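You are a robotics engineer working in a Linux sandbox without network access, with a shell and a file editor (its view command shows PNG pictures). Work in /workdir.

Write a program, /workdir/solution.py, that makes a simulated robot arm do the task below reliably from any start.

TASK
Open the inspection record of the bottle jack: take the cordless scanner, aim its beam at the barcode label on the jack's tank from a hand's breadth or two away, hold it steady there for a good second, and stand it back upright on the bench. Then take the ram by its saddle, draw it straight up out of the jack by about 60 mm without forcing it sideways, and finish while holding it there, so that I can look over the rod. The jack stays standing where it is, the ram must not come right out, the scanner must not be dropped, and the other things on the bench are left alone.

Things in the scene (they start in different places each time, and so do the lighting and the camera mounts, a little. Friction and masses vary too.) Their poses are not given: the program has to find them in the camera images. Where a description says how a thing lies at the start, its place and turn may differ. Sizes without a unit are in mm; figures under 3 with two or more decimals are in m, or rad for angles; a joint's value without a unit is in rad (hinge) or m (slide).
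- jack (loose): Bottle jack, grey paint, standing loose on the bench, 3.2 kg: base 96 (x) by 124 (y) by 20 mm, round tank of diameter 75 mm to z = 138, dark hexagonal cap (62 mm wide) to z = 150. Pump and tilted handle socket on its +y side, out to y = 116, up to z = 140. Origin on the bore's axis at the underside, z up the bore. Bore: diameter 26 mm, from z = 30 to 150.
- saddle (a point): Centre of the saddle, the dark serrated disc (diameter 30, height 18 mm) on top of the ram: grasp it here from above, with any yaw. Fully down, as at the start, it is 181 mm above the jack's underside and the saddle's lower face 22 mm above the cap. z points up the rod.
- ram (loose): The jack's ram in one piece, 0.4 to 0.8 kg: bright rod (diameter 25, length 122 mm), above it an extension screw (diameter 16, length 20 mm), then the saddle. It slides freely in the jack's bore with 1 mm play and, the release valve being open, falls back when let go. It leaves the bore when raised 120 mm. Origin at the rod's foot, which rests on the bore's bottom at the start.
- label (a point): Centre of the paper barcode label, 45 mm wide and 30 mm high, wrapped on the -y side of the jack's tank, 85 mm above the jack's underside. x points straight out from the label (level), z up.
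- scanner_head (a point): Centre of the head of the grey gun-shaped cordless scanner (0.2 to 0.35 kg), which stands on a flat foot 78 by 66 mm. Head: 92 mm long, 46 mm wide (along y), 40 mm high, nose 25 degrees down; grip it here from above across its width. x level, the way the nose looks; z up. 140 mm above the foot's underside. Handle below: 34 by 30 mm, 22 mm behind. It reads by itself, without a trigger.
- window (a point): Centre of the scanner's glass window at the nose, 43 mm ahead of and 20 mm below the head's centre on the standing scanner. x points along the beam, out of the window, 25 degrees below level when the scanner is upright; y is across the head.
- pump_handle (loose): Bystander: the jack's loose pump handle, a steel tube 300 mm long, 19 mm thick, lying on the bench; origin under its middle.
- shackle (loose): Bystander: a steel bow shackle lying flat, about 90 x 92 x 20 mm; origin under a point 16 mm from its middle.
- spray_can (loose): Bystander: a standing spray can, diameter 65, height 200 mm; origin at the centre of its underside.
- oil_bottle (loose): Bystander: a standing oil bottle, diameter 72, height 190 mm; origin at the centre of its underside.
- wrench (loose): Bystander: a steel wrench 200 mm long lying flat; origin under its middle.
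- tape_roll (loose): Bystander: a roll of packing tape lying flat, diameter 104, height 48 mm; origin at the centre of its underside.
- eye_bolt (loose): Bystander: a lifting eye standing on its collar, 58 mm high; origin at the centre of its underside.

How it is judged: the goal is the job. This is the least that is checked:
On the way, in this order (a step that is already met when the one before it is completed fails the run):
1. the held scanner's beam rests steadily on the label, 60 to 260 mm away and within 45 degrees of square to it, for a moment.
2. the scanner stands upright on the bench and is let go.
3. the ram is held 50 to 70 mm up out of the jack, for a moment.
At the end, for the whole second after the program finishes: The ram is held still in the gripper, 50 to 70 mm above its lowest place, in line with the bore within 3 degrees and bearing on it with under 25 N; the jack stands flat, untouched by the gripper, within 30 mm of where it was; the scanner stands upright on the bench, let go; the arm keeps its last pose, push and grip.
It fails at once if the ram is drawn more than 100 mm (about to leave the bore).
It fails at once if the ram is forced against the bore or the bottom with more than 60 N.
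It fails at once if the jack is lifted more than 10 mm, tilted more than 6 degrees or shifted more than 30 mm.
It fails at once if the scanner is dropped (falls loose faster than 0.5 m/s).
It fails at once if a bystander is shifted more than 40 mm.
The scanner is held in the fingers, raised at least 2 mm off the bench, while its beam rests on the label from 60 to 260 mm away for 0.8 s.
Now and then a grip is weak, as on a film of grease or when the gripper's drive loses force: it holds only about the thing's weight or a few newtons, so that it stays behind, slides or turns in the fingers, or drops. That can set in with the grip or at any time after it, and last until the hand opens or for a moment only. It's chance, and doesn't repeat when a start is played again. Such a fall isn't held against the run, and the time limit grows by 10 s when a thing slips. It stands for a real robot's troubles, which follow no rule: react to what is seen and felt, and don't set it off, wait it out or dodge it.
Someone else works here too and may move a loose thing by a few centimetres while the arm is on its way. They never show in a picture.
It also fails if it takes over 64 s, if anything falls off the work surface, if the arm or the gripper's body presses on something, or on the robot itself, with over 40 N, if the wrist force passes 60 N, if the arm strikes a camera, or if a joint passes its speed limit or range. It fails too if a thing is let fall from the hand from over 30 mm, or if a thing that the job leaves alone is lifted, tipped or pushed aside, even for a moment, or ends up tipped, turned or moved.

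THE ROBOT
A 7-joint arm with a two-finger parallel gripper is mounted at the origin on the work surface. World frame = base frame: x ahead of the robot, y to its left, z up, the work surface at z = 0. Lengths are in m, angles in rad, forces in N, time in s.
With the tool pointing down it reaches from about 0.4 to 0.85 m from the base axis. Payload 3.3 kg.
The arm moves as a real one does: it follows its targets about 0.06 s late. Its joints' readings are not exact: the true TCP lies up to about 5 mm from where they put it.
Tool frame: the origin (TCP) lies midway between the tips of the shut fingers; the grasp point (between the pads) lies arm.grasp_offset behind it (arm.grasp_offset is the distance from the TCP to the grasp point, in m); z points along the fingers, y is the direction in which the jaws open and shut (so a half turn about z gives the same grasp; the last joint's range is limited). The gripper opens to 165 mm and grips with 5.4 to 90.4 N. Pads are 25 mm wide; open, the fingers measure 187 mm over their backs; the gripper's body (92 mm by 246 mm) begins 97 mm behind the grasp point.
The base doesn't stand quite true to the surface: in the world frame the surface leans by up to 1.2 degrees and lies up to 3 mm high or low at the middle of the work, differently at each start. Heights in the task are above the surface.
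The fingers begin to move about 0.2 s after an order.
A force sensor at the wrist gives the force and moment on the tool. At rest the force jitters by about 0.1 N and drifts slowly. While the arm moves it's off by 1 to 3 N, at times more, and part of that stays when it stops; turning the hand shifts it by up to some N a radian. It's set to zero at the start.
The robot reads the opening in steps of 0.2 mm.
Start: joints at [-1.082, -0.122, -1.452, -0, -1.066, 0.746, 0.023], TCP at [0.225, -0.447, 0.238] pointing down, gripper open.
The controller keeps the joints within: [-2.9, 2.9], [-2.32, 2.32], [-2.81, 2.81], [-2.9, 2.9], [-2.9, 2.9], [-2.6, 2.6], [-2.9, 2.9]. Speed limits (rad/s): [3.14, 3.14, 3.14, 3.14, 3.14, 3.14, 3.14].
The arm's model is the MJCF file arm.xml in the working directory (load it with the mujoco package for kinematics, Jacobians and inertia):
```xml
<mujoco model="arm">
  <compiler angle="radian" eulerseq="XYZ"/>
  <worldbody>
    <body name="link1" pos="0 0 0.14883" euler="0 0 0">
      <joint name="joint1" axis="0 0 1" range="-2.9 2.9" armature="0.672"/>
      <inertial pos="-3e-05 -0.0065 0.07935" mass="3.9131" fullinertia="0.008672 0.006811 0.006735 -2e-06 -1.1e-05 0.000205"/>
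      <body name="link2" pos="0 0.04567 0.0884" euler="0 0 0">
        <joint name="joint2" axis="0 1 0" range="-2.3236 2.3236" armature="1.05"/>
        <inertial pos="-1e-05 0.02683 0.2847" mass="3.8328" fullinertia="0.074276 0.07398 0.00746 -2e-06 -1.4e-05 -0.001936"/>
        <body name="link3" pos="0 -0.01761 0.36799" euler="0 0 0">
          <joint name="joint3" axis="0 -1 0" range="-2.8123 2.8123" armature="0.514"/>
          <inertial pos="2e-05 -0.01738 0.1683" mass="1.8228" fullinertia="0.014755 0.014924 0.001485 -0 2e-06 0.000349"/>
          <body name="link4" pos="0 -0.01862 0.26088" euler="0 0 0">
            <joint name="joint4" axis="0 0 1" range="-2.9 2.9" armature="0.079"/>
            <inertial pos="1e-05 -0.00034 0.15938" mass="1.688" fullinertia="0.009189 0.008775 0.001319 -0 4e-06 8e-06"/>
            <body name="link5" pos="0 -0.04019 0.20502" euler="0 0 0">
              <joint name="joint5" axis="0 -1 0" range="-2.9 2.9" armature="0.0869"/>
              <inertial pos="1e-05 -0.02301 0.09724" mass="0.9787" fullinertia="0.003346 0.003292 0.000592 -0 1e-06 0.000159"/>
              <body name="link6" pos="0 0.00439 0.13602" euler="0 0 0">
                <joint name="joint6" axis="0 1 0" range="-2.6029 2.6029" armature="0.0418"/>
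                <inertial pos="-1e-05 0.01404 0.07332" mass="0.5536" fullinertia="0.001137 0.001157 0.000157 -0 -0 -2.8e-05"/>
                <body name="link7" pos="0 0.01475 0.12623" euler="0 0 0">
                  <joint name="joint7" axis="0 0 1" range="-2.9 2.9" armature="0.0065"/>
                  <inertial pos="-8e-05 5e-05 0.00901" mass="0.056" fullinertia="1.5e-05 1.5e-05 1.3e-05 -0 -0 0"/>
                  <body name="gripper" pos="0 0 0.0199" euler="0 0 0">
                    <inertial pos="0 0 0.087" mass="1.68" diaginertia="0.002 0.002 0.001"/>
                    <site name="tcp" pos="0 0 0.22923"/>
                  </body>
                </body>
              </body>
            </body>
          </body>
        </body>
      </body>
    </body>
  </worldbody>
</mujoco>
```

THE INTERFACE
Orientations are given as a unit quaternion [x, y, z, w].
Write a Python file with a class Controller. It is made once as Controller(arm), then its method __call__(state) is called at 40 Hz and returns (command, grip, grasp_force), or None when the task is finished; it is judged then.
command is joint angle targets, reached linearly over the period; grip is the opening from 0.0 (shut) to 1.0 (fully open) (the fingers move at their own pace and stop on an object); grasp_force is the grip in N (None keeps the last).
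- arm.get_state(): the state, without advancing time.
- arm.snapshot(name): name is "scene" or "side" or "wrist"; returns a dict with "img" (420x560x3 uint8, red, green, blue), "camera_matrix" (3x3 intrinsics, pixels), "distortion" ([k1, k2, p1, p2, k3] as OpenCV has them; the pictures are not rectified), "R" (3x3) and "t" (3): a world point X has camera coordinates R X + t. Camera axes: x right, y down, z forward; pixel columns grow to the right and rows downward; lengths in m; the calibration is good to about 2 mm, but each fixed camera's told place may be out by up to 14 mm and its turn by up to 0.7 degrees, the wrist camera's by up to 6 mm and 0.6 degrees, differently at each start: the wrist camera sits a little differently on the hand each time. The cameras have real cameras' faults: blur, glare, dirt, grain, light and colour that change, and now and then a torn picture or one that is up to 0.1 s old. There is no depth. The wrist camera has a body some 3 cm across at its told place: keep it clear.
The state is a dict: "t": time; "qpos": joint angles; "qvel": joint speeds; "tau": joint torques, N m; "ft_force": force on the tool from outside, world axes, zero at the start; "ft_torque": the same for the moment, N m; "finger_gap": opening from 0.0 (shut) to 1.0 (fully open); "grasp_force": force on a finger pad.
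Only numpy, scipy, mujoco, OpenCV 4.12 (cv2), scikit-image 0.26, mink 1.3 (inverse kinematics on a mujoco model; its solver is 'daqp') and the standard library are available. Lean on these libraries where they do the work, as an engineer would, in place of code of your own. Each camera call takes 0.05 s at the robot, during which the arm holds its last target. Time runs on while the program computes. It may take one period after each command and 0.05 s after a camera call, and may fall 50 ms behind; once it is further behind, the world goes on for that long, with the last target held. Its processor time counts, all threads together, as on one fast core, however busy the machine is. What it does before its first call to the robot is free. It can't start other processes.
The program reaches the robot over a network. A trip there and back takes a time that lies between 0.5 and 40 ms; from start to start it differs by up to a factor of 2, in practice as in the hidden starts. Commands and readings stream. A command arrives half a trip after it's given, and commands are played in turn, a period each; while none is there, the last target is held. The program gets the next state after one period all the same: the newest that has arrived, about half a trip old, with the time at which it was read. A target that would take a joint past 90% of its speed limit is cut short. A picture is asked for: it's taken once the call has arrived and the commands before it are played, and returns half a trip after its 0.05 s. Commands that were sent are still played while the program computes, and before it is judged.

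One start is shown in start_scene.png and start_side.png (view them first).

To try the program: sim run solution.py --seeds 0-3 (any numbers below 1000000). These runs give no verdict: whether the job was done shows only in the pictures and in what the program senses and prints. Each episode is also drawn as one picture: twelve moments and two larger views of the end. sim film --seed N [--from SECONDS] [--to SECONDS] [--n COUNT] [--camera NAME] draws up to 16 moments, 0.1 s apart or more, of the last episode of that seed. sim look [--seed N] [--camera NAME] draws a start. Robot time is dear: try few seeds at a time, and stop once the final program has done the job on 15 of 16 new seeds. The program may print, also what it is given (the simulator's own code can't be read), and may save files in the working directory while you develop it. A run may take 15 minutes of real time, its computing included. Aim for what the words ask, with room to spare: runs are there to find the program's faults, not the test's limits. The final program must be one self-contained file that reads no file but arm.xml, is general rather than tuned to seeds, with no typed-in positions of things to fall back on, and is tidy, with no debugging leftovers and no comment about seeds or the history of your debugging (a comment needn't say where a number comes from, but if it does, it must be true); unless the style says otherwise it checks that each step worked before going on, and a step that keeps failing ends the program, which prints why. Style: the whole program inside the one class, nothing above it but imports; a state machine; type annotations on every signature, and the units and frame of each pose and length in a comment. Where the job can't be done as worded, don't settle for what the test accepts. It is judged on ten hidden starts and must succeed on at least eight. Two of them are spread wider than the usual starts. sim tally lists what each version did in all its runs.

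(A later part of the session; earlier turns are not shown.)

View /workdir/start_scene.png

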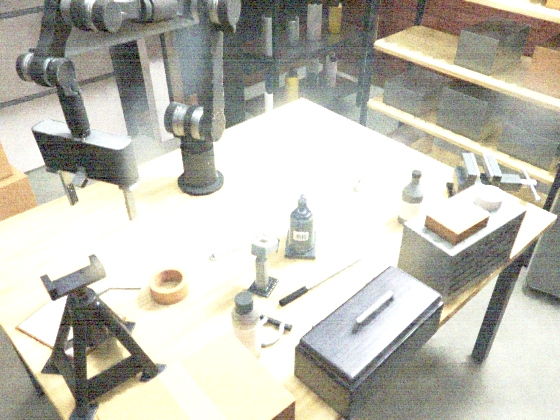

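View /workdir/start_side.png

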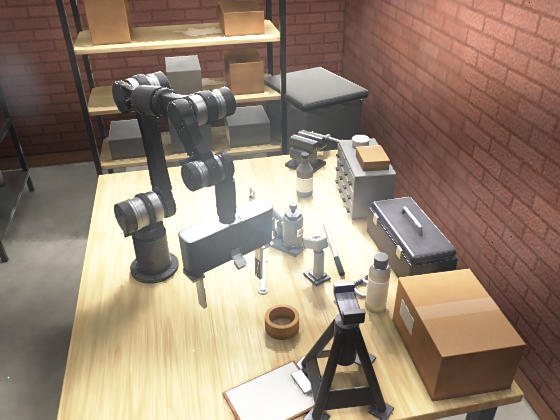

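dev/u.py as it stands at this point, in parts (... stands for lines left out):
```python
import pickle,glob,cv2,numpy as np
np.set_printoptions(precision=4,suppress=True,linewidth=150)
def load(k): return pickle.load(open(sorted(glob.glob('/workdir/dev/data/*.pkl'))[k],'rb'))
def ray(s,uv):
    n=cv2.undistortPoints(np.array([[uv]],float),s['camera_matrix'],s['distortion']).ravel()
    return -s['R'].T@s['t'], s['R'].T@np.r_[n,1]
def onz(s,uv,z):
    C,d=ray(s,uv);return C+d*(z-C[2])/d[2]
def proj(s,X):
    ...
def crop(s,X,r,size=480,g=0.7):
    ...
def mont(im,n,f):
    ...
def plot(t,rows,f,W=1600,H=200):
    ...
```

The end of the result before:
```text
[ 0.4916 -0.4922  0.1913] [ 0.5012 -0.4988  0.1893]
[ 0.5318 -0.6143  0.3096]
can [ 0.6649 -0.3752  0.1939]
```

```bash
cd /workdir; cat > solution.py <<'E'
from collections import Counter
from itertools import product
from typing import Any, Callable, Generator, NamedTuple, Optional, Sequence

import cv2
import mink
import mujoco
import numpy as np
from scipy.interpolate import BPoly
from scipy.spatial.transform import Rotation


class Controller:
    """Scans the jack's label, stands the scanner back, then draws the ram and holds it.

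    A state machine: each state is a generator that yields once per control period and returns
    the name of the next state. Things are found by fitting the outlines of simple solid models
    to the pictures, in one filter that also corrects the cameras and finds the bench's lean.

    Units are m, rad, N and s, and the frame is the world (base) frame, unless a comment says
    otherwise. A "frame" is a 4x4 transform to the world. The hand frame lies at the grasp point,
    with x as the tool's, y across the jaws and z up the fingers. A "pose" is the hand frame as
    [x, y, z, roll, pitch, yaw] (intrinsic XYZ angles). The jack's and the scanner's frames lie
    on their undersides, below the bore and the head's centre.
    """

    Step = Generator[None, None, Any]

    class View(NamedTuple):
        """One picture, free of lens distortion."""

        camera: str
        intrinsics: np.ndarray  # 3x3, px
        told: np.ndarray  # 4x4, world to camera, m, as told by the robot
        hand: np.ndarray  # hand frame when it was taken
        colour: np.ndarray  # red, green, blue
        slope: np.ndarray  # image gradient, from grey things toward the wood, 1/px
        direction: np.ndarray  # the same, smoothed, saturating at unit length
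        free: np.ndarray  # pixels that the hand does not hide

    PERIOD = 0.025  # s
    MAX_ENTRIES = 6  # times a state may be entered before the program gives up
    FULL_GAP = 0.165  # m between the open fingers

    # Heights above the bench, m.
    HEAD_Z = 0.140
    SADDLE_Z = 0.181
    CARRY_Z = 0.032  # the carried scanner's foot: clears the things that lie flat
    TRANSIT_Z = 0.28  # the grasp point: clears the bottles
    LOOK_Z = 0.38  # the grasp point: clears the fixed clutter too
    DRAW = 0.060  # m, along the bore

    # The scanner's frame: points in m, and a direction.
    SCANNER_GRASP = np.array([-0.012, 0.0, 0.134])  # near the line of its weight
    WINDOW = np.array([0.043, 0.0, 0.120])
    BEAM = np.array([np.cos(np.radians(25)), 0.0, -np.sin(np.radians(25))])
    # The jack's frame, m.
    LABEL = np.array([0.0, -0.0375, 0.085])

    # The estimate. Cameras: turn (rad) and shift (m) from the told place, in the camera's frame.
    # Bench: height at BENCH_MIDDLE (m) and slopes along x and y. Jack and scanner: x, y (m) and
    # yaw (rad) on the bench. Held (the scanner) and ram: slide along the hand's x and z (m) and
    # turn about its y (rad) since the grip.
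    SLOTS = {
        "wrist": slice(0, 6), "scene": slice(6, 12), "side": slice(12, 18), "bench": slice(18, 21),
        "jack": slice(21, 24), "scanner": slice(24, 27), "held": slice(27, 30), "ram": slice(30, 33),
    }
    BENCH_MIDDLE = np.array([0.55, 0.0])  # m, x and y

    # ------------------------------------------------------------------ set-up and main loop

    def __init__(self, arm: Any) -> None:
        cv2.setNumThreads(1)
        self.arm = arm
        model = mujoco.MjModel.from_xml_path("arm.xml")
        self.commanded = mink.Configuration(model)
        self.measured = mink.Configuration(model)
        self.tcp_task = mink.FrameTask("tcp", "site", 1.0, 0.5, lm_damping=1e-6)
        self.posture_task = mink.PostureTask(model, cost=[0, 0, 0, 0.02, 0, 0.01, 0], gain=0.05)
        self.tool = self._frame((np.pi, 0, 0), (0, 0, -arm.grasp_offset))  # TCP in the hand frame

        self.shapes = self._build_shapes()
        self.rectifiers: dict[str, tuple] = {}
        spread = [0.006] * 3 + [0.0035] * 3 + ([0.007] * 3 + [0.008] * 3) * 2 + [0.003, 0.012, 0.012]
        spread += [0.02, 0.02, 0.2] * 4
        self.estimate = np.zeros(len(spread))
        self.covariance = np.diag(np.square(spread))
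        self.rejected: dict[str, list] = {"jack": [], "scanner": []}  # false finds: x, y in m
        self.bench_views: list[Controller.View] = []

        self.state = arm.get_state()
        self.commanded.update(self.state["qpos"])
        self.posture_task.set_target(self.state["qpos"])
        self.pose = self._to_pose(self._hand())
        self.gap = self.FULL_GAP  # m, ordered
        self.force = 40.0  # N, ordered
        self.in_hand = {"held": np.eye(4), "ram": np.eye(4)}  # thing's frame in the hand's at the grip
        self.home = np.zeros(3)  # where the scanner stood: x, y in m, yaw in rad
        self.swing = 0.0  # rad, the beam's bearing from square to the label
        self.bow = 0.0  # m, sideways pull on the scanner's route
        self.tare = np.zeros(6)  # force (N) and moment (N m) on the empty hand
        self.ram_start = 0.0  # m, the hand's height when it gripped the ram
        self.scanned = False

        self.states: dict[str, Callable[[], Controller.Step]] = {
            "survey": self._survey,
            "take_scanner": self._take_scanner,
            "carry_scanner": self._carry_scanner,
            "scan": self._scan,
            "return_scanner": self._return_scanner,
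            "release_scanner": self._release_scanner,
            "take_ram": self._take_ram,
            "draw_ram": self._draw_ram,
            "release_ram": self._release_ram,
        }
        self.entries = Counter(["survey"])
        self.step = self._survey()
        self.trouble = ""

    def __call__(self, state: dict) -> Optional[tuple[np.ndarray, float, float]]:
        self.state = state
        while True:
            try:
                next(self.step)
                return self.commanded.q, self.gap / self.FULL_GAP, self.force
            except StopIteration as end:
                name = end.value
            if name == "done":
                return None
            self.entries[name] += 1
            if self.entries[name] > self.MAX_ENTRIES:
                print(f"Giving up at '{name}': {self.trouble}")
                return None
            self.step = self.states[name]()

    def _say(self, message: str) -> None:
        print(f"{self.state['t']:5.1f} s: {message}")

    def _recover(self, trouble: str, next_state: str) -> str:
        self.trouble = trouble
        self._say(f"{trouble}; going to '{next_state}'")
        return next_state

    # ------------------------------------------------------------------ states

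    def _survey(self) -> Step:
        """Find both things with the fixed cameras, then confirm each with the wrist camera."""
        vantage = np.array([0.44, -0.05, 0.45, 0.0, 0.0, np.pi])  # pose that hides nothing
        above = np.r_[self.pose[:2], vantage[2], self.pose[3:]]
        yield from self._move([above, above, vantage])
        views = yield from self._take_pictures()
        self.bench_views = list(views)
        for name in ("jack", "scanner"):
            self._search(views[1:], name)
        self._fit(views[1:], ("jack", "scanner"))
        for name in ("jack", "scanner"):
            if not (yield from self._look_down_at(name, np.pi, self.LOOK_Z)):
                self.rejected[name].append(self.estimate[self.SLOTS[name]][:2].copy())
                return self._recover(f"no standing {name} found", "survey")
        return "take_ram" if self.scanned else "take_scanner"

    def _take_scanner(self) -> Step:
        """Grip the head from above and lift the scanner off the bench."""
        self.gap = 0.09
        grasp = self._scanner_grasp()
        if not (yield from self._look_down_at("scanner", self._grasp_pose("scanner", grasp)[5])):
            return self._recover("lost sight of the scanner", "survey")
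        if not (yield from self._descend_on("scanner", grasp, 0.065)):
            return self._recover("could not close in on the scanner", "take_scanner")
        self.home = self.estimate[self.SLOTS["scanner"]].copy()
        self.force = 50.0
        for self.gap in np.linspace(0.056, 0.040, 16):
            yield
        self.gap = 0.0
        yield from self._wait(0.4)
        if abs(self._finger_gap() - 0.046) > 0.005:
            return self._recover("the fingers did not shut on the head", "release_scanner")
        self._note_grip("held", self._thing("scanner"))
        yield from self._move([self._raised(self.pose, self.CARRY_Z)], speed=0.08)
        if not (yield from self._scanner_hangs(("jack",))):
            return self._recover("the scanner stayed behind", "release_scanner")
        self._plan_route()
        return "carry_scanner"

    def _carry_scanner(self) -> Step:
        """Bring the scanner in front of the label."""
        if (yield from self._carry_to(self._aim_place(self.swing))):
            return "scan"
        return self._recover("the scanner slipped on the way", "release_scanner")

    def _scan(self) -> Step:
        """Hold the beam on the label, and see that it is there before and after."""
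        for _ in range(4):
            if not (yield from self._scanner_hangs(("jack",))):
                return self._recover("the scanner slipped while aiming", "release_scanner")
            if self._beam_miss() > 0.006:
                yield from self._move([self._holding_pose(self._aim_place(self.swing), self.CARRY_Z)], 0.08)
                continue
            yield from self._wait(1.0)
            if (yield from self._scanner_hangs(("jack",))) and self._beam_miss() < 0.009:
                self._say(f"label scanned, the beam {self._beam_miss() * 1e3:.0f} mm from its centre")
                self.scanned = True
                return "return_scanner"
        return self._recover("the beam does not rest on the label", "carry_scanner")

    def _return_scanner(self) -> Step:
        """Carry the scanner back to where it stood."""
        if (yield from self._carry_to(self.home)) and (yield from self._scanner_hangs()):
            return "release_scanner"
        return self._recover("the scanner slipped on the way back", "release_scanner")

    def _release_scanner(self) -> Step:
        """Stand the scanner on the bench below it, let go, and see that it stands."""
        if abs(self._finger_gap() - 0.046) < 0.005:
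            yield from self._set_down()
        self.gap = 0.09
        yield from self._wait(0.55)
        yield from self._move([self._at_height(self.TRANSIT_Z)], speed=0.25)
        self._forget("scanner")
        views = yield from self._take_pictures()
        if not self._track(views, ("scanner",))["scanner"]:
            if not (yield from self._look_down_at("scanner", self.pose[5])):
                return self._recover("the scanner is not standing where it was let go", "survey")
        return "take_ram" if self.scanned else "take_scanner"

    def _take_ram(self) -> Step:
        """Grip the saddle, giving way sideways so that the jaws centre on it."""
        self.gap = 0.07
        yaw = self._yaw_toward_cameras()
        if not (yield from self._look_down_at("jack", yaw)):
            return self._recover("lost sight of the jack", "survey")
        turn = yaw - self.estimate[self.SLOTS["jack"]][2]
        if not (yield from self._descend_on("jack", self._frame((0, 0, turn), (0, 0, self.SADDLE_Z)), 0.045)):
            return self._recover("could not close in on the saddle", "take_ram")
        self.force = 50.0
        self.gap = 0.038
        yield from self._wait(0.2)
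        for self.gap in np.linspace(0.038, 0.028, 36):
            yield from self._give_way(1)
        self.gap = 0.0
        yield from self._give_way(24)
        if abs(self._finger_gap() - 0.030) > 0.004:
            return self._recover("the fingers did not shut on the saddle", "release_ram")
        self._note_grip("ram", self._thing("jack"))
        self.ram_start = self._hand()[2, 3]
        return "draw_ram"

    def _draw_ram(self) -> Step:
        """Draw the ram along the bore, then check that it hangs at the right height."""
        if not (yield from self._slide_ram(self.DRAW, 0.03)):
            return self._recover("the ram binds", "release_ram")
        yield from self._give_way(16)
        views = yield from self._take_pictures(("scene", "side"))
        self._track(views, ("ram",))
        wrench = yield from self._mean_wrench()
        drawn = self._hand()[2, 3] - self.ram_start + self.estimate[self.SLOTS["ram"]][1]
        weight = self.tare[2] - wrench[2]
        if abs(self._finger_gap() - 0.030) > 0.004 or weight < 2.0 or abs(drawn - self.DRAW) > 0.006:
            return self._recover("the ram slipped", "release_ram")
        self._say(f"holding the ram {drawn * 1e3:.0f} mm up")
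        return "done"

    def _release_ram(self) -> Step:
        """Lower the ram if it is still in the fingers, let go and back off."""
        if abs(self._finger_gap() - 0.030) < 0.004:
            slid = min(self.estimate[self.SLOTS["ram"]][1], 0.0)
            yield from self._slide_ram(self.ram_start - self._hand()[2, 3] - slid + 0.002, 0.05)
        self.gap = 0.07
        yield from self._wait(0.5)
        yield from self._move([self._at_height(self.TRANSIT_Z)], speed=0.25)
        return "take_ram"

    # ------------------------------------------------------------------ parts of the states

    def _look_down_at(self, name: str, yaw: float, height: float = TRANSIT_Z) -> Step:
        """Bring a thing into the wrist camera's open quarter; return whether it is seen there."""
        aside = self._frame((0, 0, yaw))[:2, :2] @ (0.085, 0.095)  # m, from the thing to the hand
        where = self.estimate[self.SLOTS[name]][:2] + aside
        goal = self._to_pose(self._frame((0, 0, yaw), (*where, height)))
        level = max(height, self.pose[2])
        yield from self._move([np.r_[goal[:2], level, goal[3:]], goal])
        for _ in range(2):
            views = yield from self._take_pictures()
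            self._track(views, ("jack", "scanner"))
            if self._agreement(views[0], name) > 0.45:
                self.bench_views.append(views[0])
                return True
        return False

    def _grasp_pose(self, name: str, grasp: np.ndarray) -> np.ndarray:
        """The pose for a grasp, which is the hand frame in the thing's frame."""
        return self._to_pose(self._thing(name) @ grasp)

    def _descend_on(self, name: str, grasp: np.ndarray, hover: float) -> Step:
        """Stop `hover` m above the grasp, then go down to it, checking at both that the thing is there."""
        for _ in range(3):
            above = self._raised(self._grasp_pose(name, grasp), hover)
            yield from self._move([np.r_[above[:2], max(above[2], self.pose[2]), above[3:]], above], 0.25)
            self._track((yield from self._take_pictures()), (name,))
            goal = self._grasp_pose(name, grasp)
            if np.linalg.norm(goal[:2] - self.pose[:2]) > 0.008:
                continue
            start = self._wrench()
            arrived = yield from self._move(
                [self._raised(goal, hover / 2), goal], 0.09, lambda: self._wrench()[2] - start[2] > 8.0)
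            if arrived:
                self._track((yield from self._take_pictures(("scene", "side"))), (name,))
                if np.linalg.norm(self._grasp_pose(name, grasp)[:2] - goal[:2]) < 0.005:
                    self.tare = yield from self._mean_wrench()
                    return True
            yield from self._move([self._at_height(above[2])], 0.15)
        yield from self._move([self._at_height(self.TRANSIT_Z)], 0.25)
        return False

    def _scanner_grasp(self) -> np.ndarray:
        """Of the two grasps on the head, the one that keeps the last joint further from its stops."""
        places = (self.estimate[self.SLOTS["scanner"]], self._aim_place(0.0))
        grasps = [self._frame((0, 0, turn), self.SCANNER_GRASP) for turn in (0.0, np.pi)]
        return min(grasps, key=lambda grasp: max(
            abs(self._last_joint(self._standing(place) @ grasp)) for place in places))

    def _note_grip(self, slot: str, thing: np.ndarray) -> None:
        """Record where a thing's frame lies in the hand; the jaws have centred it."""
        grip = np.linalg.inv(self._hand()) @ thing
        grip[1, 3] = 0.0
        turn = np.pi * (grip[0, 0] < 0)
        self.in_hand[slot] = self._frame((0, 0, turn), grip[:3, 3])
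        self.estimate[self.SLOTS[slot]] = 0.0

    def _scanner_hangs(self, others: Sequence[str] = ()) -> Step:
        """Measure the scanner in the hand; return whether it hangs there, clear of the bench."""
        for _ in range(2):
            views = yield from self._take_pictures()
            seen = self._track(views, ("held", *others))["held"]
            if seen:
                break
        return seen and abs(self._finger_gap() - 0.046) < 0.005 and self._foot_clearance() > 0.012

    def _foot_clearance(self) -> float:
        """Height of the held scanner's lowest point above the bench, m."""
        on_bench = np.linalg.inv(self._standing(self._held_place())) @ self._thing("held")
        return float((self.shapes["held"][-1] @ on_bench[2]).min())

    def _held_place(self) -> np.ndarray:
        """The place (x, y in m, yaw in rad) on the bench below the held scanner."""
        held = self._thing("held")
        return np.r_[held[:2, 3], np.arctan2(-held[0, 1], held[1, 1])]

    def _holding_pose(self, place: np.ndarray, height: float) -> np.ndarray:
        """The pose that holds the scanner upright, `height` m above a place."""
        grip = self._thing("held", hand=np.eye(4))
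        return self._to_pose(self._standing(place) @ self._frame(shift=(0, 0, height)) @ np.linalg.inv(grip))

    def _aim_place(self, swing: float) -> np.ndarray:
        """The place above which the carried scanner's beam meets the label, `swing` rad off square."""
        reach = (self.LABEL[2] - self.WINDOW[2] - self.CARRY_Z) / self.BEAM[2]  # m along the beam
        spot = self.WINDOW + reach * self.BEAM
        yaw = self.estimate[self.SLOTS["jack"]][2] + np.pi / 2 + swing
        label = self._thing("jack") @ np.r_[self.LABEL, 1.0]
        return np.r_[label[:2] - spot[0] * np.array([np.cos(yaw), np.sin(yaw)]), yaw]

    def _beam_miss(self) -> float:
        """Distance from the label's centre to where the beam meets the label's plane, m."""
        scanner = np.linalg.inv(self._thing("jack")) @ self._thing("held")
        window, beam = scanner[:3] @ np.r_[self.WINDOW, 1.0], scanner[:3, :3] @ self.BEAM
        return float(np.linalg.norm(window + beam * (self.LABEL[1] - window[1]) / beam[1] - self.LABEL))

    def _carry_to(self, place: np.ndarray) -> Step:
        """Carry the scanner slowly, stopping to look if the load changes; return whether it got there."""
        whole_way = np.linalg.norm(self._aim_place(self.swing)[:2] - self.home[:2])
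        for _ in range(4):
            goal = self._holding_pose(place, self.CARRY_Z)
            left = np.linalg.norm(goal[:2] - self.pose[:2]) / max(whole_way, 0.01)
            middle = (self.pose + goal) / 2
            middle[:2] += self._bow_offset(self.swing, self.bow) * min(left, 1.0) ** 2
            middle[2] = max(middle[2], goal[2])
            if (yield from self._move([middle, goal], 0.09, self._load_watch())):
                return True
            if not (yield from self._scanner_hangs()):
                return False
        return (yield from self._move([self._holding_pose(place, self.CARRY_Z)], 0.05))

    def _load_watch(self) -> Callable[[], bool]:
        """A test, to be run every period, for a sudden change in what the fingers carry."""
        fast, slow = self._wrench(), self._wrench()
        gap, grip = self._finger_gap(), self.state["grasp_force"]

        def changed() -> bool:
            fast[:] += 0.4 * (self._wrench() - fast)
            slow[:] += 0.04 * (self._wrench() - slow)
            change = fast - slow
            return bool(change[2] > 1.4 or np.linalg.norm(change[3:5]) > 0.2
                        or abs(self._finger_gap() - gap) > 0.002 or self.state["grasp_force"] < grip / 2)

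        return changed

    def _set_down(self) -> Step:
        """Lower the held scanner, upright, until the bench takes its weight."""
        place = self._held_place()
        if self._foot_clearance() > 0.008:
            start = self._wrench()
            yield from self._move([self._holding_pose(place, 0.005)], 0.06,
                                  lambda: self._wrench()[2] - start[2] > 6.0)
        yield from self._move([self._holding_pose(place, -0.005)], 0.01,
                              lambda: self._wrench()[2] - self.tare[2] > 1.5)
        self.estimate[self.SLOTS["scanner"]] = place

    def _yaw_toward_cameras(self) -> float:
        """A yaw (rad) for the grip on the saddle that lets both fixed cameras see between the fingers."""
        jack = self.estimate[self.SLOTS["jack"]][:2]
        rays = [jack - np.linalg.inv(view.told)[:2, 3] for view in self.bench_views[1:3]]
        mean = sum(ray / np.linalg.norm(ray) for ray in rays)
        yaws = np.arctan2(mean[1], mean[0]) + np.array([0.0, np.pi])
        return min(yaws, key=lambda yaw: abs(self._last_joint(self._frame((0, 0, yaw), (*jack, 0)))))

    def _give_way(self, periods: int, rise: float = 0.0) -> Step:
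        """Yield to sideways load on the fingers while rising `rise` m a period along the bore."""
        lever, dead_band, gain = 0.23, 0.5, 0.0006  # m from the sensor to the load; N; m/s per N
        for _ in range(periods):
            moment = self._wrench()[3:] - self.tare[3:]  # steadier than the force while moving
            push = np.array([-moment[1], moment[0]]) / lever
            push -= np.clip(push, -dead_band, dead_band)
            pose = self._raised(self.pose, rise)
            pose[:2] += np.clip(gain * push, -0.006, 0.006) * self.PERIOD
            self._command(pose)
            yield

    def _slide_ram(self, distance: float, speed: float) -> Step:
        """Move the gripped ram up the bore by `distance` m at `speed` m/s; return False if it resists."""
        for share in np.diff(self._progress(abs(distance) / speed, 0.4), prepend=0.0):
            load = self._wrench()[2] - self.tare[2]
            if load < -20.0 or load > 8.0:
                return False
            yield from self._give_way(1, share * distance)
        return True

    # ------------------------------------------------------------------ the scanner's route

    def _bow_offset(self, swing: float, bow: float) -> np.ndarray:
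        """Shift (x, y in m) of the route's middle control point, `bow` m to the left."""
        way = self._aim_place(swing)[:2] - self.home[:2]
        return bow * np.array([-way[1], way[0]]) / max(np.linalg.norm(way), 0.1)

    def _clutter(self, points: np.ndarray) -> np.ndarray:
        """For each point (homogeneous, m), whether no picture shows bare wood behind it."""
        bench = np.array([(x, y, 0, 1) for x in np.arange(0.3, 0.7, 0.02) for y in np.arange(-0.4, 0.3, 0.02)])
        clear = np.zeros(len(points), bool)
        for view in self.bench_views:
            camera = self._camera(view, self.estimate)
            level = np.log(cv2.GaussianBlur(view.colour, (0, 0), 1.0) + 8.0)
            samples = self._project(camera, bench)
            samples = samples[self._pixels(view.free, samples)]
            if len(samples) < 20:
                continue
            level -= np.median(self._pixels(level, samples), axis=0)
            red, green, blue = cv2.split(level)
            wood = (abs(red - green) < 0.08) & (abs(green - blue) < 0.14) & (green > -0.7) & view.free
            clear |= self._pixels(cv2.erode(wood.astype(np.uint8), np.ones((3, 3))), self._project(camera, points)) > 0
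        return ~clear

    def _plan_route(self) -> None:
        """Choose the aim's bearing and the route's bow that keep the scanner over bare bench."""
        cell = 0.005  # m
        corner = (self.home[:2] + self._aim_place(0.0)[:2]) / 2 - 60 * cell
        grid = corner + cell * np.stack(np.meshgrid(np.arange(120), np.arange(120)), -1).reshape(-1, 2)
        cost = np.zeros(len(grid))
        for height, weight in ((0.005, 1.0), (self.CARRY_Z + 0.008, 8.0), (0.12, 20.0)):
            cost += weight * self._clutter(np.c_[grid, self._bench_height(grid) + height, np.ones(len(grid))])
        cost = cost.reshape(120, 120)
        outline = np.array([(-0.065, -0.045), (0.055, -0.045), (0.055, 0.045), (-0.065, 0.045)])  # m, scanner's frame

        def swept(places: np.ndarray) -> np.ndarray:
            mask = np.zeros(cost.shape, np.uint8)
            for x, y, yaw in places:
                polygon = outline @ self._frame((0, 0, yaw))[:2, :2].T + (x, y)
                cv2.fillConvexPoly(mask, np.rint((polygon - corner) / cell).astype(np.int32), 1)
            return mask > 0

        def price(choice: tuple[float, float]) -> float:
            swing, bow = choice
            aim = self._aim_place(swing)
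            aim[2] = self.home[2] + self._wrap(aim[2] - self.home[2])
            middle = (self.home + aim) / 2 + np.r_[self._bow_offset(swing, bow), 0.0]
            route = self._curve([self.home, middle, aim], 16)
            cramped = max(0.38 - np.linalg.norm(route[:, :2], axis=1).min(), 0.0)  # m too near the base
            length = np.linalg.norm(np.diff(route[:, :2], axis=0), axis=1).sum()
            return cost[swept(route)].sum() + 100 * abs(swing) + 200 * abs(bow) + 400 * length + 3000 * cramped

        cost[swept(self.home[None])] = 0.0
        choices = product(np.radians([0, -10, 10, -20, 20]), [0.0, -0.06, 0.06, -0.12, 0.12, -0.2, 0.2])
        self.swing, self.bow = min(choices, key=price)

    # ------------------------------------------------------------------ motion and sensing

    def _hand(self) -> np.ndarray:
        """The hand frame, from the joints' readings."""
        self.measured.update(self.state["qpos"])
        return self.measured.get_transform_frame_to_world("tcp", "site").as_matrix() @ np.linalg.inv(self.tool)

    def _finger_gap(self) -> float:
        """The measured opening, m."""
        return self.state["finger_gap"] * self.FULL_GAP

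    def _wrench(self) -> np.ndarray:
        """Force (N) and moment (N m) at the wrist, world axes."""
        return np.r_[self.state["ft_force"], self.state["ft_torque"]]

    def _mean_wrench(self) -> Step:
        readings = []
        for _ in range(5):
            yield
            readings.append(self._wrench())
        return np.mean(readings, axis=0)

    def _wait(self, seconds: float) -> Step:
        for _ in range(round(seconds / self.PERIOD)):
            yield

    def _command(self, pose: np.ndarray) -> None:
        self.pose = pose
        self.tcp_task.set_target(mink.SE3.from_matrix(self._to_frame(pose) @ self.tool))
        for _ in range(2):
            speed = mink.solve_ik(self.commanded, [self.tcp_task, self.posture_task], self.PERIOD, "daqp", 1e-5)
            self.commanded.integrate_inplace(speed, self.PERIOD)

    def _progress(self, cruise: float, ramp: float) -> np.ndarray:
        """Share of a move done after each period: `cruise` s at full speed, eased over `ramp` s."""
        speed = np.convolve(np.ones(int(cruise / self.PERIOD) + 1), np.hanning(round(ramp / self.PERIOD) + 2)[1:-1])
        return np.cumsum(speed) / speed.sum()

    def _move(self, controls: list, speed: float = 0.38, stop: Optional[Callable[[], bool]] = None) -> Step:
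        """Follow the Bezier curve through control poses at `speed` m/s; return False if `stop` ends it."""
        path = self._curve([self.pose, *controls], 60)
        steps = np.diff(path, axis=0)
        times = np.maximum(np.linalg.norm(steps[:, :3], axis=1) / speed,
                           np.linalg.norm(steps[:, 3:], axis=1) / min(1.7, 8 * speed))
        times = np.r_[0.0, np.cumsum(times + 1e-9)]
        for share in self._progress(times[-1], 0.45):
            if stop is not None and stop():
                return False
            self._command(np.array([np.interp(share * times[-1], times, axis) for axis in path.T]))
            yield
        return True

    def _at_height(self, height: float) -> np.ndarray:
        """The present pose, moved up the fingers until the grasp point is at z = `height` m."""
        return self._raised(self.pose, height - self.pose[2])

    # ------------------------------------------------------------------ geometry

    @staticmethod
    def _wrap(angle: float) -> float:
        return (angle + np.pi) % (2 * np.pi) - np.pi

    @staticmethod
    def _curve(controls: list, count: int) -> np.ndarray:
        return BPoly(np.array(controls)[:, None], [0, 1])(np.linspace(0, 1, count))

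    @staticmethod
    def _frame(turn: Sequence[float] = (0, 0, 0), shift: Sequence[float] = (0, 0, 0)) -> np.ndarray:
        """4x4 transform from a rotation vector (rad) and a translation (m)."""
        frame = np.eye(4)
        frame[:3, :3] = cv2.Rodrigues(np.array(turn, float))[0]
        frame[:3, 3] = shift
        return frame

    def _to_frame(self, pose: np.ndarray) -> np.ndarray:
        return self._frame(Rotation.from_euler("XYZ", pose[3:]).as_rotvec(), pose[:3])

    def _last_joint(self, hand: np.ndarray) -> float:
        """Roughly the last joint's angle (rad) for a hand frame that points down."""
        return self._wrap(np.arctan2(hand[1, 3], hand[0, 3]) + np.pi - np.arctan2(hand[1, 0], hand[0, 0]))

    def _to_pose(self, hand: np.ndarray) -> np.ndarray:
        """The pose of a hand frame, its yaw unwound to within the last joint's range."""
        pose = np.r_[hand[:3, 3], Rotation.from_matrix(hand[:3, :3]).as_euler("XYZ")]
        neutral = np.arctan2(pose[1], pose[0]) + np.pi
        pose[5] = neutral + self._wrap(pose[5] - neutral)
        return pose

    def _raised(self, pose: np.ndarray, distance: float) -> np.ndarray:
        """A pose moved `distance` m up the fingers."""
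        return np.r_[pose[:3] + distance * self._to_frame(pose)[:3, 2], pose[3:]]

    def _bench_height(self, where: np.ndarray, estimate: Optional[np.ndarray] = None) -> np.ndarray:
        """The bench's z (m) at x, y (m)."""
        bench = (self.estimate if estimate is None else estimate)[self.SLOTS["bench"]]
        return bench[0] + (where - self.BENCH_MIDDLE) @ bench[1:]

    def _standing(self, place: np.ndarray, estimate: Optional[np.ndarray] = None) -> np.ndarray:
        """The frame of a thing that stands at a place (x, y in m, yaw in rad) on the bench."""
        _, slope_x, slope_y = (self.estimate if estimate is None else estimate)[self.SLOTS["bench"]]
        foot = (place[0], place[1], self._bench_height(place[:2], estimate))
        return self._frame((slope_y, -slope_x, 0), foot) @ self._frame((0, 0, place[2]))

    def _thing(self, name: str, estimate: Optional[np.ndarray] = None,
               hand: Optional[np.ndarray] = None) -> np.ndarray:
        """A thing's frame; by default for the present estimate and hand frame."""
        estimate = self.estimate if estimate is None else estimate
        slot = estimate[self.SLOTS[name]]
        if name not in self.in_hand:
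            return self._standing(slot, estimate)
        slip = self._frame((0, slot[2], 0), (slot[0], 0, slot[1]))
        return (self._hand() if hand is None else hand) @ slip @ self.in_hand[name]

    def _box(self, size: Sequence[float], centre: Sequence[float], radius: float, pitch: float = 0.0) -> np.ndarray:
        """Homogeneous vertices (m) of a box with rounded edges, given in mm and rad."""
        bulge = np.array(list(product((0.0, 1.0), repeat=3))[1:])
        bulge *= radius / np.linalg.norm(bulge, axis=1, keepdims=True)
        signs = np.array(list(product((-1, 1), repeat=3)))
        vertices = (signs[:, None] * (np.array(size) / 2 - radius + bulge)).reshape(-1, 3) / 1000
        return np.c_[vertices, np.ones(len(vertices))] @ self._frame((0, pitch, 0), np.array(centre) / 1000).T

    @staticmethod
    def _cylinder(radius: float, start: Sequence[float], end: Sequence[float], sides: int = 24) -> np.ndarray:
        """Homogeneous vertices (m) of a prism whose axis is square to x, given in mm."""
        axis = np.subtract(end, start) / np.linalg.norm(np.subtract(end, start))
        angles = np.arange(sides) * 2 * np.pi / sides
        ring = radius * (np.outer(np.cos(angles), (1, 0, 0)) + np.outer(np.sin(angles), np.cross(axis, (1, 0, 0))))
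        return np.c_[np.vstack([ring + start, ring + end]) / 1000, np.ones(2 * sides)]

    def _build_shapes(self) -> dict[str, list]:
        """Each thing as convex parts in its own frame. Sizes in mm, from the task or from pictures."""
        box, cylinder, droop = self._box, self._cylinder, np.radians(25)
        scanner = [
            box((92, 46, 40), (0, 0, 140), 7.5, droop),  # head
            box((12, 49, 42), (37, 0, 122.7), 5, droop),  # bezel
            box((34, 30, 125), (-22, 0, 68), 9),  # handle
            box((78, 66, 8), (-16, 0, 4), 2),  # foot
        ]
        ram = [cylinder(8, (0, 0, 152), (0, 0, 172)), cylinder(15, (0, 0, 172), (0, 0, 190))]  # screw, saddle
        jack = ram + [
            box((96, 124, 20), (0, 15, 10), 1.5),  # base
            np.vstack([cylinder(37.5, (0, 0, 20), (0, 0, 130)), cylinder(32, (0, 0, 20), (0, 0, 136))]),  # tank
            cylinder(30, (0, 0, 136), (0, 0, 150), 6),  # cap
            cylinder(11.5, (0, 48, 93.5), (0, 109, 131.5)),  # socket
            cylinder(11.5, (0, 54, 20), (0, 54, 85)),  # pump
            box((26, 10, 85), (0, 73, 62), 1),  # links
        ]
        hand = [box((100, 254, 110), (0, 0, 147), 1), cylinder(50, (0, 0, 200), (0, 0, 480), 8)]
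        finger = [box((29, 18, 115), (0, 0, 44), 1)]
        return {"scanner": scanner, "held": scanner, "jack": jack, "ram": ram, "hand": hand, "finger": finger}

    # ------------------------------------------------------------------ vision

    def _take_pictures(self, cameras: Sequence[str] = ("wrist", "scene", "side")) -> Step:
        """Let the arm settle, then return one view for each camera."""
        yield from self._wait(0.2)
        shots = [self.arm.snapshot(camera) for camera in cameras]
        self.state = self.arm.get_state()
        return [self._view(camera, shot) for camera, shot in zip(cameras, shots)]

    def _view(self, camera: str, shot: dict) -> View:
        intrinsics, (rows, columns) = shot["camera_matrix"], shot["img"].shape[:2]
        if camera not in self.rectifiers:
            self.rectifiers[camera] = cv2.initUndistortRectifyMap(
                intrinsics, shot["distortion"], None, intrinsics, (columns, rows), cv2.CV_32FC1)
        colour = cv2.remap(cv2.medianBlur(shot["img"], 3), *self.rectifiers[camera], cv2.INTER_LINEAR,
                           borderMode=cv2.BORDER_REPLICATE).astype(np.float32)
        red, green, blue = cv2.split(cv2.GaussianBlur(colour, (0, 0), 0.8))
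        yellow = (red + green) / 2
        wood = yellow + 1.5 * np.maximum(yellow - blue, 0)  # wood is brighter and yellower than the things
        wood = np.sqrt(wood / max(float(np.percentile(wood[::4, ::4], 75)), 1.0))
        slope = cv2.merge([cv2.Sobel(wood, cv2.CV_32F, *axis, scale=1 / 8) for axis in ((1, 0), (0, 1))])
        smooth = cv2.GaussianBlur(slope, (0, 0), 1.2)
        told = np.vstack([np.c_[shot["R"], shot["t"]], (0, 0, 0, 1)])
        view = self.View(camera, intrinsics, told, self._hand(), colour, slope, smooth, np.zeros((rows, columns), bool))
        view.free[4:-4, 4:-4] = True
        if camera == "wrist":
            view.free[220:] = view.free[155:, 290:490] = False  # px: the fingers, and the bracket on the hand
        else:
            matrix, offset = self._camera(view, self.estimate) @ view.hand, self._finger_gap() / 2 + 0.007
            self._hide(view.free, matrix, "hand")
            for side in (-offset, offset):
                self._hide(view.free, matrix @ self._frame(shift=(0, side, 0)), "finger")
        smooth *= (view.free / np.sqrt(smooth[..., 0] ** 2 + smooth[..., 1] ** 2 + 0.02 ** 2))[..., None]
        return view

    def _hide(self, free: np.ndarray, matrix: np.ndarray, name: str) -> None:
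        for part in self.shapes[name]:
            cv2.fillConvexPoly(free.view(np.uint8), cv2.convexHull(np.rint(self._project(matrix, part)).astype(np.int32)), 0)

    def _camera(self, view: View, estimate: np.ndarray) -> np.ndarray:
        """The corrected 3x4 matrix from the world (m) to pixels."""
        error = estimate[self.SLOTS[view.camera]]
        return view.intrinsics @ (self._frame(error[:3], error[3:]) @ view.told)[:3]

    def _matrix(self, view: View, name: str, estimate: np.ndarray) -> np.ndarray:
        """The 3x4 matrix from a thing's frame (m) to pixels."""
        return self._camera(view, estimate) @ self._thing(name, estimate, view.hand)

    @staticmethod
    def _project(matrix: np.ndarray, points: np.ndarray) -> np.ndarray:
        scaled = points @ np.swapaxes(matrix, -1, -2)
        return scaled[..., :2] / scaled[..., 2:]

    @staticmethod
    def _pixels(image: np.ndarray, where: np.ndarray) -> np.ndarray:
        column, row = np.clip(np.rint(where), 0, np.array(image.shape[1::-1]) - 1).astype(int).T
        return image[row, column]

    def _outline(self, matrix: np.ndarray, name: str, spacing: float = 3.0) -> tuple[np.ndarray, np.ndarray]:
        """Points (thing's frame, m) `spacing` px apart on its silhouette, and their outward image normals."""
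        points, normals, walls = [], [], []
        for part in self.shapes[name]:
            pixels = self._project(matrix, part)
            first = cv2.convexHull(pixels.astype(np.float32), returnPoints=False).ravel()
            second = np.r_[first[1:], first[0]]
            sides = pixels[second] - pixels[first]
            lengths = np.hypot(*sides.T) + 1e-9
            outward = sides[:, ::-1] * (1, -1) / lengths[:, None]
            ends = np.cumsum(lengths)
            marks = np.arange(spacing / 2, ends[-1], spacing)
            side = np.searchsorted(ends, marks)
            share = ((ends[side] - marks) / lengths[side])[:, None]
            points.append(part[first[side]] * share + part[second[side]] * (1 - share))
            normals.append(outward[side])
            walls.append((outward, (outward * pixels[first]).sum(1)))
        points, normals = np.concatenate(points), np.concatenate(normals)
        beyond = self._project(matrix, points) + 1.5 * normals
        keep = np.all([(beyond @ outward.T - offset).max(1) > 0 for outward, offset in walls], axis=0)
        return points[keep], normals[keep]

    def _scores(self, view: View, name: str, centre: np.ndarray, shifts: np.ndarray, turns: np.ndarray) -> np.ndarray:
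        """How well the outline lies on edges (0 to 1), for each turn (rad) and shift (m) of a slot's value."""
        estimate, slot = self.estimate.copy(), self.SLOTS[name]
        matrices = []
        for change in [(1, 0, 0), (0, 1, 0), (0, 0, 0)] + [(0, 0, turn) for turn in turns]:
            estimate[slot] = centre + change
            matrices.append(self._matrix(view, name, estimate))
        moves = (shifts @ [(matrix - matrices[2])[:, 3] for matrix in matrices[:2]]).astype(np.float32)
        scores = []
        for matrix in matrices[3:]:
            points, normals = self._outline(matrix, name)
            chosen = np.linspace(0, len(points) - 1, 56).astype(int)
            scaled = (points[chosen] @ matrix.T).astype(np.float32)
            column, row, depth = (scaled[:, axis, None] + moves[:, axis] for axis in range(3))
            scores.append(self._alignment(view, column / depth, row / depth, normals[chosen]))
        return np.array(scores)

    @staticmethod
    def _alignment(view: View, columns: np.ndarray, rows: np.ndarray, normals: np.ndarray) -> np.ndarray:
        """Mean agreement of the image gradient with the normals, over pixels given as points x trials."""
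        found = cv2.remap(view.direction, columns, rows, cv2.INTER_NEAREST)
        normals = normals.astype(np.float32)
        return np.square(np.maximum(found[..., 0] * normals[:, :1] + found[..., 1] * normals[:, 1:], 0)).mean(0)

    @staticmethod
    def _square_grid(count: int, step: float) -> np.ndarray:
        axis = (np.arange(count) - (count - 1) / 2) * step
        return np.stack(np.meshgrid(axis, axis, indexing="ij"), -1).reshape(-1, 2)

    def _search(self, views: list, name: str) -> None:
        """Search all the bench within reach for a standing thing."""
        count, step = 40, 0.006  # cells along a tile's side; m
        shifts, yaws = self._square_grid(count, step), np.radians(np.arange(0, 360, 20))
        tiles = [[np.array([0.42 + i * count * step, j * count * step, 0.0]) for j in np.arange(-1.8, 2)]
                 for i in range(2)]
        total = 0.0
        for view in views:
            scores = np.block([[self._scores(view, name, tile, shifts, yaws).reshape(-1, count, count)
                                for tile in row] for row in tiles])
            total += np.array([cv2.dilate(layer, np.ones((5, 5))) for layer in scores])  # the cameras' slack
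        places = np.block([[(tile[:2] + shifts).T.reshape(2, count, count) for tile in row] for row in tiles])
        best = cv2.GaussianBlur(total.max(0), (0, 0), 1.0)
        taken = [self.estimate[self.SLOTS["jack"]][:2]] if name == "scanner" else []
        for where, radius in [(spot, 0.12) for spot in taken] + [(spot, 0.04) for spot in self.rejected[name]]:
            best[np.linalg.norm(places - where[:, None, None], axis=0) < radius] = 0.0
        i, j = np.unravel_index(best.argmax(), best.shape)
        self.estimate[self.SLOTS[name]] = (*places[:, i, j], yaws[total[:, i, j].argmax()])
        self._forget(name)

    def _forget(self, name: str, spread: Sequence[float] = (0.012, 0.012, 0.15)) -> None:
        """Reset a slot's uncertainty (m, m, rad)."""
        slot = self.SLOTS[name]
        self.covariance[slot, :] = self.covariance[:, slot] = 0.0
        self.covariance[slot, slot] = np.diag(np.square(spread))

    def _follow_jump(self, views: list, name: str) -> None:
        """If a thing fits clearly better some centimetres from its estimate, move the estimate there."""
        slot = self.SLOTS[name]
        shifts, turns = self._square_grid(37, 0.004), np.radians(np.arange(-30, 31, 10))
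        if name == "ram":
            shifts, turns = np.c_[np.zeros(13), np.linspace(-0.024, 0.0, 13)], np.zeros(1)
        total = np.zeros((len(turns), len(shifts)))
        for view in views:
            total += self._scores(view, name, self.estimate[slot], shifts, turns)
        spread = np.sqrt(np.diag(self.covariance)[slot][:2].max())
        near = (abs(turns)[:, None] < 0.2) & (np.linalg.norm(shifts, axis=1) < 0.005 + spread)
        turn, shift = np.unravel_index(total.argmax(), total.shape)
        if total[turn, shift] > 1.2 * total[near].max() + 0.05:
            self.estimate[slot] += (*shifts[shift], turns[turn])
            self._forget(name, (0.006, 0.006, 0.12))

    def _track(self, views: list, names: Sequence[str]) -> dict[str, bool]:
        """Update the estimate from new views; return for each thing whether it was seen."""
        for name in names:
            if name in self.in_hand:
                self._forget(name, (0.002, 0.004, 0.03))
            else:
                self.covariance[self.SLOTS[name], self.SLOTS[name]] += np.diag(np.square((0.001, 0.001, 0.01)))
            self._follow_jump(views, name)
        self._fit(views, names)
        return {name: max(self._agreement(view, name) for view in views) > 0.45 for name in names}

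    def _visible_outline(self, view: View, name: str, estimate: np.ndarray) -> tuple[np.ndarray, ...]:
        """The outline's points (m), normals and pixels in open view; empty if little of it shows."""
        matrix = self._matrix(view, name, estimate)
        points, normals = self._outline(matrix, name, 1.5 if name == "ram" else 3.0)
        pixels = self._project(matrix, points)
        shown = self._pixels(view.free, pixels)
        shown &= shown.mean() > 0.3
        return points[shown], normals[shown], pixels[shown]

    def _agreement(self, view: View, name: str) -> float:
        """The share of a thing's visible outline that lies on an edge of the picture."""
        _, normals, pixels = self._visible_outline(view, name, self.estimate)
        if len(pixels) == 0:
            return 0.0
        offsets, strengths = self._find_edges(view, pixels, normals, 3.0)
        return float(np.mean((strengths > 0.3) & (abs(offsets) < 2.0)))

    @staticmethod
    def _find_edges(view: View, pixels: np.ndarray, normals: np.ndarray, reach: float) -> tuple[np.ndarray, np.ndarray]:
        """Offset (px) along each normal to the best edge within `reach` px, and its strength (0 to 1)."""
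        steps = np.arange(-reach - 0.5, reach + 0.6, 0.5)
        probes = (pixels[:, None] + normals[:, None] * steps[:, None]).astype(np.float32)
        slope = cv2.remap(view.slope, probes, None, cv2.INTER_LINEAR)
        along = (slope * normals[:, None]).sum(2)
        across = abs(slope[..., 0] * normals[:, 1:] - slope[..., 1] * normals[:, :1])[:, 1:-1]
        before, here, after = along[:, :-2], along[:, 1:-1], along[:, 2:]
        peaks = np.where((here >= before) & (here > after) & (here > 1.5 * across), here, 0.0)
        best = np.arange(len(pixels)), (peaks * np.exp(-np.square(steps[1:-1] / reach))).argmax(1)
        bend = np.minimum((before - 2 * here + after)[best], -1e-9)
        offsets = steps[1:-1][best[1]] + 0.25 * np.clip((before - after)[best] / bend, -1, 1)
        return offsets, np.clip((peaks[best] - 0.01) / 0.03, 0, 1)

    def _find_shift(self, view: View, pixels: np.ndarray, normals: np.ndarray, reach: float) -> tuple[np.ndarray, np.ndarray]:
        """Like _find_edges, but for the one image shift that suits the whole outline best."""
        shifts = self._square_grid(2 * int(reach) + 1, 1.0)
        probes = (pixels[:, None] + shifts).astype(np.float32)
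        scores = self._alignment(view, probes[..., 0], probes[..., 1], normals)
        best = (scores * (1 - 0.15 * np.square(shifts / reach).sum(1))).argmax()
        return normals @ shifts[best], np.full(len(pixels), 0.1 * (scores[best] > 0.3))

    def _fit(self, views: list, names: Sequence[str]) -> None:
        """Iterated, robust Kalman update of the estimate from the things' outlines in the views.

        Each outline also gets a shift and a swelling of its own (px), for the arm's errors and blur.
        """
        pairs, size = list(product(views, names)), len(self.estimate)
        prior = np.r_[self.estimate, np.zeros(3 * len(pairs))]
        slack = np.ravel([(1.0, 1.0, 0.5) if view.camera == "wrist" else (0.5, 0.5, 0.5) for view, _ in pairs])
        information = np.diag(np.r_[np.zeros(size), slack ** -2.0])
        information[:size, :size] = np.linalg.inv(self.covariance)
        values, slopes = prior.copy(), {}
        for reach in (None, 5.0, 4.0, 3.0, 2.5):
            hessian, pull = information.copy(), information @ (prior - values)
            for index, (view, name) in enumerate(pairs):
                estimate, own = values[:size], slice(size + 3 * index, size + 3 * index + 3)
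                points, normals, pixels = self._visible_outline(view, name, estimate)
                if len(points) == 0:
                    continue
                matrix = self._matrix(view, name, estimate)
                if index not in slopes:
                    slopes[index] = np.array([self._matrix(view, name, estimate + nudge) - matrix
                                              for nudge in 1e-5 * np.eye(size)])
                jacobian = np.zeros((len(points), len(values)))
                jacobian[:, :size] = ((self._project(matrix + slopes[index], points) - pixels) * normals).sum(2).T / 1e-5
                jacobian[:, own] = np.c_[normals, np.ones(len(points))]
                pixels = pixels + values[own][:2] + values[own][2] * normals
                if reach is None:
                    doubt = np.sqrt(((jacobian[:, :size] @ self.covariance) * jacobian[:, :size]).sum(1).max())
                    offsets, weights = self._find_shift(view, pixels, normals, np.clip(3 * doubt, 4, 30))
                else:
                    offsets, weights = self._find_edges(view, pixels, normals, reach)
                    weights *= (1.0 if view.camera == "wrist" else 0.5) / (1 + np.square(3 * offsets / reach)) ** 2
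                hessian += jacobian.T @ (jacobian * weights[:, None])
                pull += jacobian.T @ (weights * offsets)
            values = values + np.linalg.solve(hessian, pull)
        self.estimate, self.covariance = values[:size], np.linalg.inv(hessian)[:size, :size]
E
cat > dev/wrap.py <<'E'

import pickle, time, copy
_Base = Controller
class Controller(_Base):
    def __init__(s, arm):
        np.set_printoptions(precision=4,suppress=True,linewidth=170)
        s.L=[];s.looks=[];s.raw=[];s.out=[];s.fn=None
        super().__init__(arm)
    def pr(s,*a):
        s.out.append(' '.join(str(x) for x in a))
    def _say(s,m):
        s.pr('SAY',round(s.state['t'],1),m);super()._say(m)
    def _view(s,c,shot):
        s.raw.append((c,shot));return super()._view(c,shot)
    def _track(s,views,names):
        pre=(s.estimate.copy(),s.covariance.copy());t=time.process_time()
        s._ag=[];r=super()._track(views,names);dt=time.process_time()-t
        s.looks.append(dict(raw=s.raw[-len(views):],names=names,pre=pre,post=s.estimate.copy(),state=s.state,in_hand=dict(s.in_hand)))
        s.pr(len(s.looks)-1,f"{s.state['t']:.1f} cpu{dt:.2f}",s.step.__name__,*[f"{n}{s.estimate[s.SLOTS[n]]} {np.round(s._ag[i*len(views):(i+1)*len(views)],2)}" for i,n in enumerate(names)],'bench',s.estimate[18:21],'cam',s.estimate[3:6])
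        return r
    def _agreement(s,v,n):
        a=super()._agreement(v,n);s._ag.append(a);return a
    def _follow_jump(s,v,n):
        a=s.estimate.copy();super()._follow_jump(v,n)
        if (a!=s.estimate).any():
            s.pr('JUMP',n,(s.estimate-a)[s.SLOTS[n]]);print(f"{s.state['t']:.1f} jump",n,(s.estimate-a)[s.SLOTS[n]])
    def _plan_route(s):
        super()._plan_route();s.pr('route',s.swing,s.bow);s.plan=dict(look=len(s.looks),home=s.home.copy(),x=s.estimate.copy(),swing=s.swing,bow=s.bow)
    def __call__(s,st):
        r=super().__call__(st)
        s.L.append(dict(st,pose=s.pose.copy(),ph=s.step.__name__,gap=s.gap,tare=s.tare))
        if r is None or st['t']>62 and s.fn is None:
            s.fn=s.fn or f'dev/runs/{time.time_ns()}.pkl';print(s.fn)
            pickle.dump(dict(L=s.L,looks=s.looks,out=s.out,raw0=s.raw[:3],plan=getattr(s,'plan',None)),open(s.fn,'wb'))
        return r
E
mkdir -p dev/runs; cat > dev/go.sh <<'E'
cd /workdir; cat solution.py dev/wrap.py > dev/logged.py; sim run dev/logged.py --seeds $1 | tee dev/last.txt
python - <<'P'
import re,os
seed=None
for l in open('dev/last.txt'):
    m=re.match(r'seed (\d+):',l)
    if m: seed=m[1]
    m=re.search(r'dev/runs/\d{10,}.pkl',l)
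    if m and os.path.exists(m[0]): os.replace(m[0],f'dev/runs/s{seed}.pkl')
P
E
cat > dev/r.py <<'E'
import sys;sys.path[:0]=['/workdir','/workdir/dev']
import os;os.chdir('/workdir')
from u import *
from solution import Controller
def run(s): return pickle.load(open(f'dev/runs/s{s}.pkl','rb'))
def ctl(st):
    class A:
        grasp_offset=.0115
        def get_state(s): return st
    return Controller(A())
def setup(c,l,post=True):
    c.state=l['state'];c.in_hand=l['in_hand'];c.estimate,c.covariance=l['pre'][0].copy(),l['pre'][1].copy()
    V=[c._view(*r) for r in l['raw']]
    if post: c.estimate=l['post'].copy()
    return V
def tile(c,v,n,S=320,txt=''):
    M=c._matrix(v,n,c.estimate);uv=c._project(M,c._outline(M,n)[0]);ce=(uv.max(0)+uv.min(0))/2;k=S/(np.ptp(uv,axis=0).max()+40)
    A=np.array([[k,0,S/2-k*ce[0]],[0,k,S/2-k*ce[1]]])
    im=cv2.warpAffine(v.colour[...,::-1],A,(S,S),flags=cv2.INTER_CUBIC);im=(255*(im.clip(0,255)/255)**.75).astype(np.uint8).copy()
    for a,ok in zip(uv,c._pixels(v.free,uv)): cv2.circle(im,tuple(int(x) for x in (a-ce)*k+S/2),1,(0,255,0) if ok else (0,0,255),-1)
    cv2.putText(im,txt,(3,14),0,.5,(255,0,0));return im
def show(s,idx,f='dev/m0.png'):
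    R=run(s);c=ctl(R['L'][0]);ims=[]
    for i in idx:
        l=R['looks'][i];V=setup(c,l)
        for n in l['names']:
            t=[tile(c,v,n,txt=f'{i} {n} {v.camera}') for v in V];ims+=t+[t[0]*0]*(3-len(t))
    mont(ims,6,f)
def forces(s,t0=0,t1=99,f='dev/m1.png'):
    L=[l for l in run(s)['L'] if t0<=l['t']<=t1];g=lambda k:np.array([l[k] for l in L]);p=g('pose')
    plot(g('t'),[('F',g('ft_force')),('T',g('ft_torque')),('xy',p[:,:2]-p[-1,:2]),('z',p[:,2]),('gap,gf',np.c_[g('finger_gap')*165,g('grasp_force')])],f,H=220)
if __name__=='__main__':
    for s in sys.argv[1:]: print('\n'.join(run(s)['out']))
E
bash dev/go.sh 2; python dev/r.py 2
```

```text
seed 2: ran (41.59 s, 4.04 s of it while the program computed)
  peaks (forces smoothed over 0.04 s; joint_speed as a share of its limit): {'wrist_N': 5.46, 'joint_speed': 0.65}; upsets: ['scanner was moved 19 mm at 11.5 s']
  printed:
    12.1 jump scanner [ 0.016 -0.012  0.   ]
     22.3 s: label scanned, the beam 1 mm from its centre
     40.2 s: holding the ram 60 mm up
    dev/runs/1799223273999898569.pkl
seed 2 drawn, picture: /workdir/pics/film_11_2.png
1 run
0 5.4 cpu0.40 _survey jack[ 0.4621  0.0839 -0.1082] [0.86 0.93 0.83] scanner[ 0.4635 -0.327   1.1399] [0.92 0.94 0.95] bench [-0.0019  0.007   0.0119] cam [ 0.0039 -0.0003  0.002 ]
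1 7.8 cpu0.12 _survey jack[ 0.4625  0.0856 -0.1154] [0.   0.9  0.89] scanner[ 0.4601 -0.3261  1.1394] [0.98 0.93 0.95] bench [-0.0024  0.0086  0.0158] cam [0.0048 0.0007 0.0026]
2 10.1 cpu0.37 _take_scanner jack[ 0.4676  0.0801 -0.1136] [0.   0.91 0.89] scanner[ 0.4661 -0.3309  1.1356] [0.94 0.92 0.95] bench [-0.0022  0.013   0.0169] cam [-0.0003  0.0033  0.0027]
JUMP scanner [ 0.016 -0.012  0.   ]
3 12.1 cpu0.05 _take_scanner scanner[ 0.4828 -0.3398  1.1368] [0.   0.9  0.93] bench [-0.0023  0.0129  0.0168] cam [-0.0003  0.0033  0.0026]
4 13.3 cpu0.05 _take_scanner scanner[ 0.4828 -0.3397  1.137 ] [0.   0.88 0.95] bench [-0.0024  0.0128  0.0169] cam [-0.0003  0.0034  0.0026]
5 15.0 cpu0.03 _take_scanner scanner[ 0.4828 -0.3394  1.1381] [0.88 0.92] bench [-0.0024  0.0128  0.0169] cam [-0.0003  0.0034  0.0026]
6 17.3 cpu0.10 _take_scanner held[ 0.0001  0.0002 -0.0015] [0.   0.9  0.86] jack[ 0.4674  0.0801 -0.1133] [0.   0.9  0.77] bench [-0.0025  0.0125  0.017 ] cam [-0.0004  0.0033  0.0025]
route 0.17453292519943295 -0.06
7 20.7 cpu0.10 _scan held[ 0.      0.0005 -0.004 ] [0.   1.   0.88] jack[ 0.4674  0.0803 -0.1131] [0.   0.89 0.  ] bench [-0.0026  0.0126  0.0169] cam [-0.0004  0.0033  0.0024]
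8 22.3 cpu0.10 _scan held[ 0.      0.0005 -0.0027] [0.   0.98 0.82] jack[ 0.4675  0.0804 -0.1133] [0.   0.92 0.  ] bench [-0.0027  0.0127  0.0168] cam [-0.0004  0.0033  0.0024]
SAY 22.3 label scanned, the beam 1 mm from its centre
9 25.6 cpu0.04 _return_scanner held[ 0.      0.0002 -0.0016] [0.   0.89 0.84] bench [-0.0026  0.0125  0.0169] cam [-0.0004  0.0033  0.0024]
10 29.5 cpu0.06 _release_scanner scanner[ 0.4846 -0.3399  1.1396] [0.98 0.89 0.92] bench [-0.0026  0.0129  0.017 ] cam [-0.0002  0.0034  0.0023]
11 31.9 cpu0.12 _take_ram jack[ 0.4684  0.0815 -0.1196] [0.76 0.92 0.82] scanner[ 0.4844 -0.3402  1.1397] [0.   0.9  0.92] bench [-0.0025  0.0129  0.0177] cam [-0.0005  0.0032  0.0022]
12 33.5 cpu0.06 _take_ram jack[ 0.4681  0.0813 -0.1181] [0.   0.92 0.84] bench [-0.0025  0.0129  0.0176] cam [-0.0005  0.0032  0.0022]
13 35.1 cpu0.04 _take_ram jack[ 0.468   0.0812 -0.1173] [0.93 0.85] bench [-0.0025  0.0129  0.0176] cam [-0.0005  0.0032  0.0022]
14 40.1 cpu0.01 _draw_ram ram[-0.0001 -0.0003  0.0009] [0.91 0.  ] bench [-0.0025  0.0129  0.0176] cam [-0.0005  0.0031  0.0022]
SAY 40.2 holding the ram 60 mm up
```

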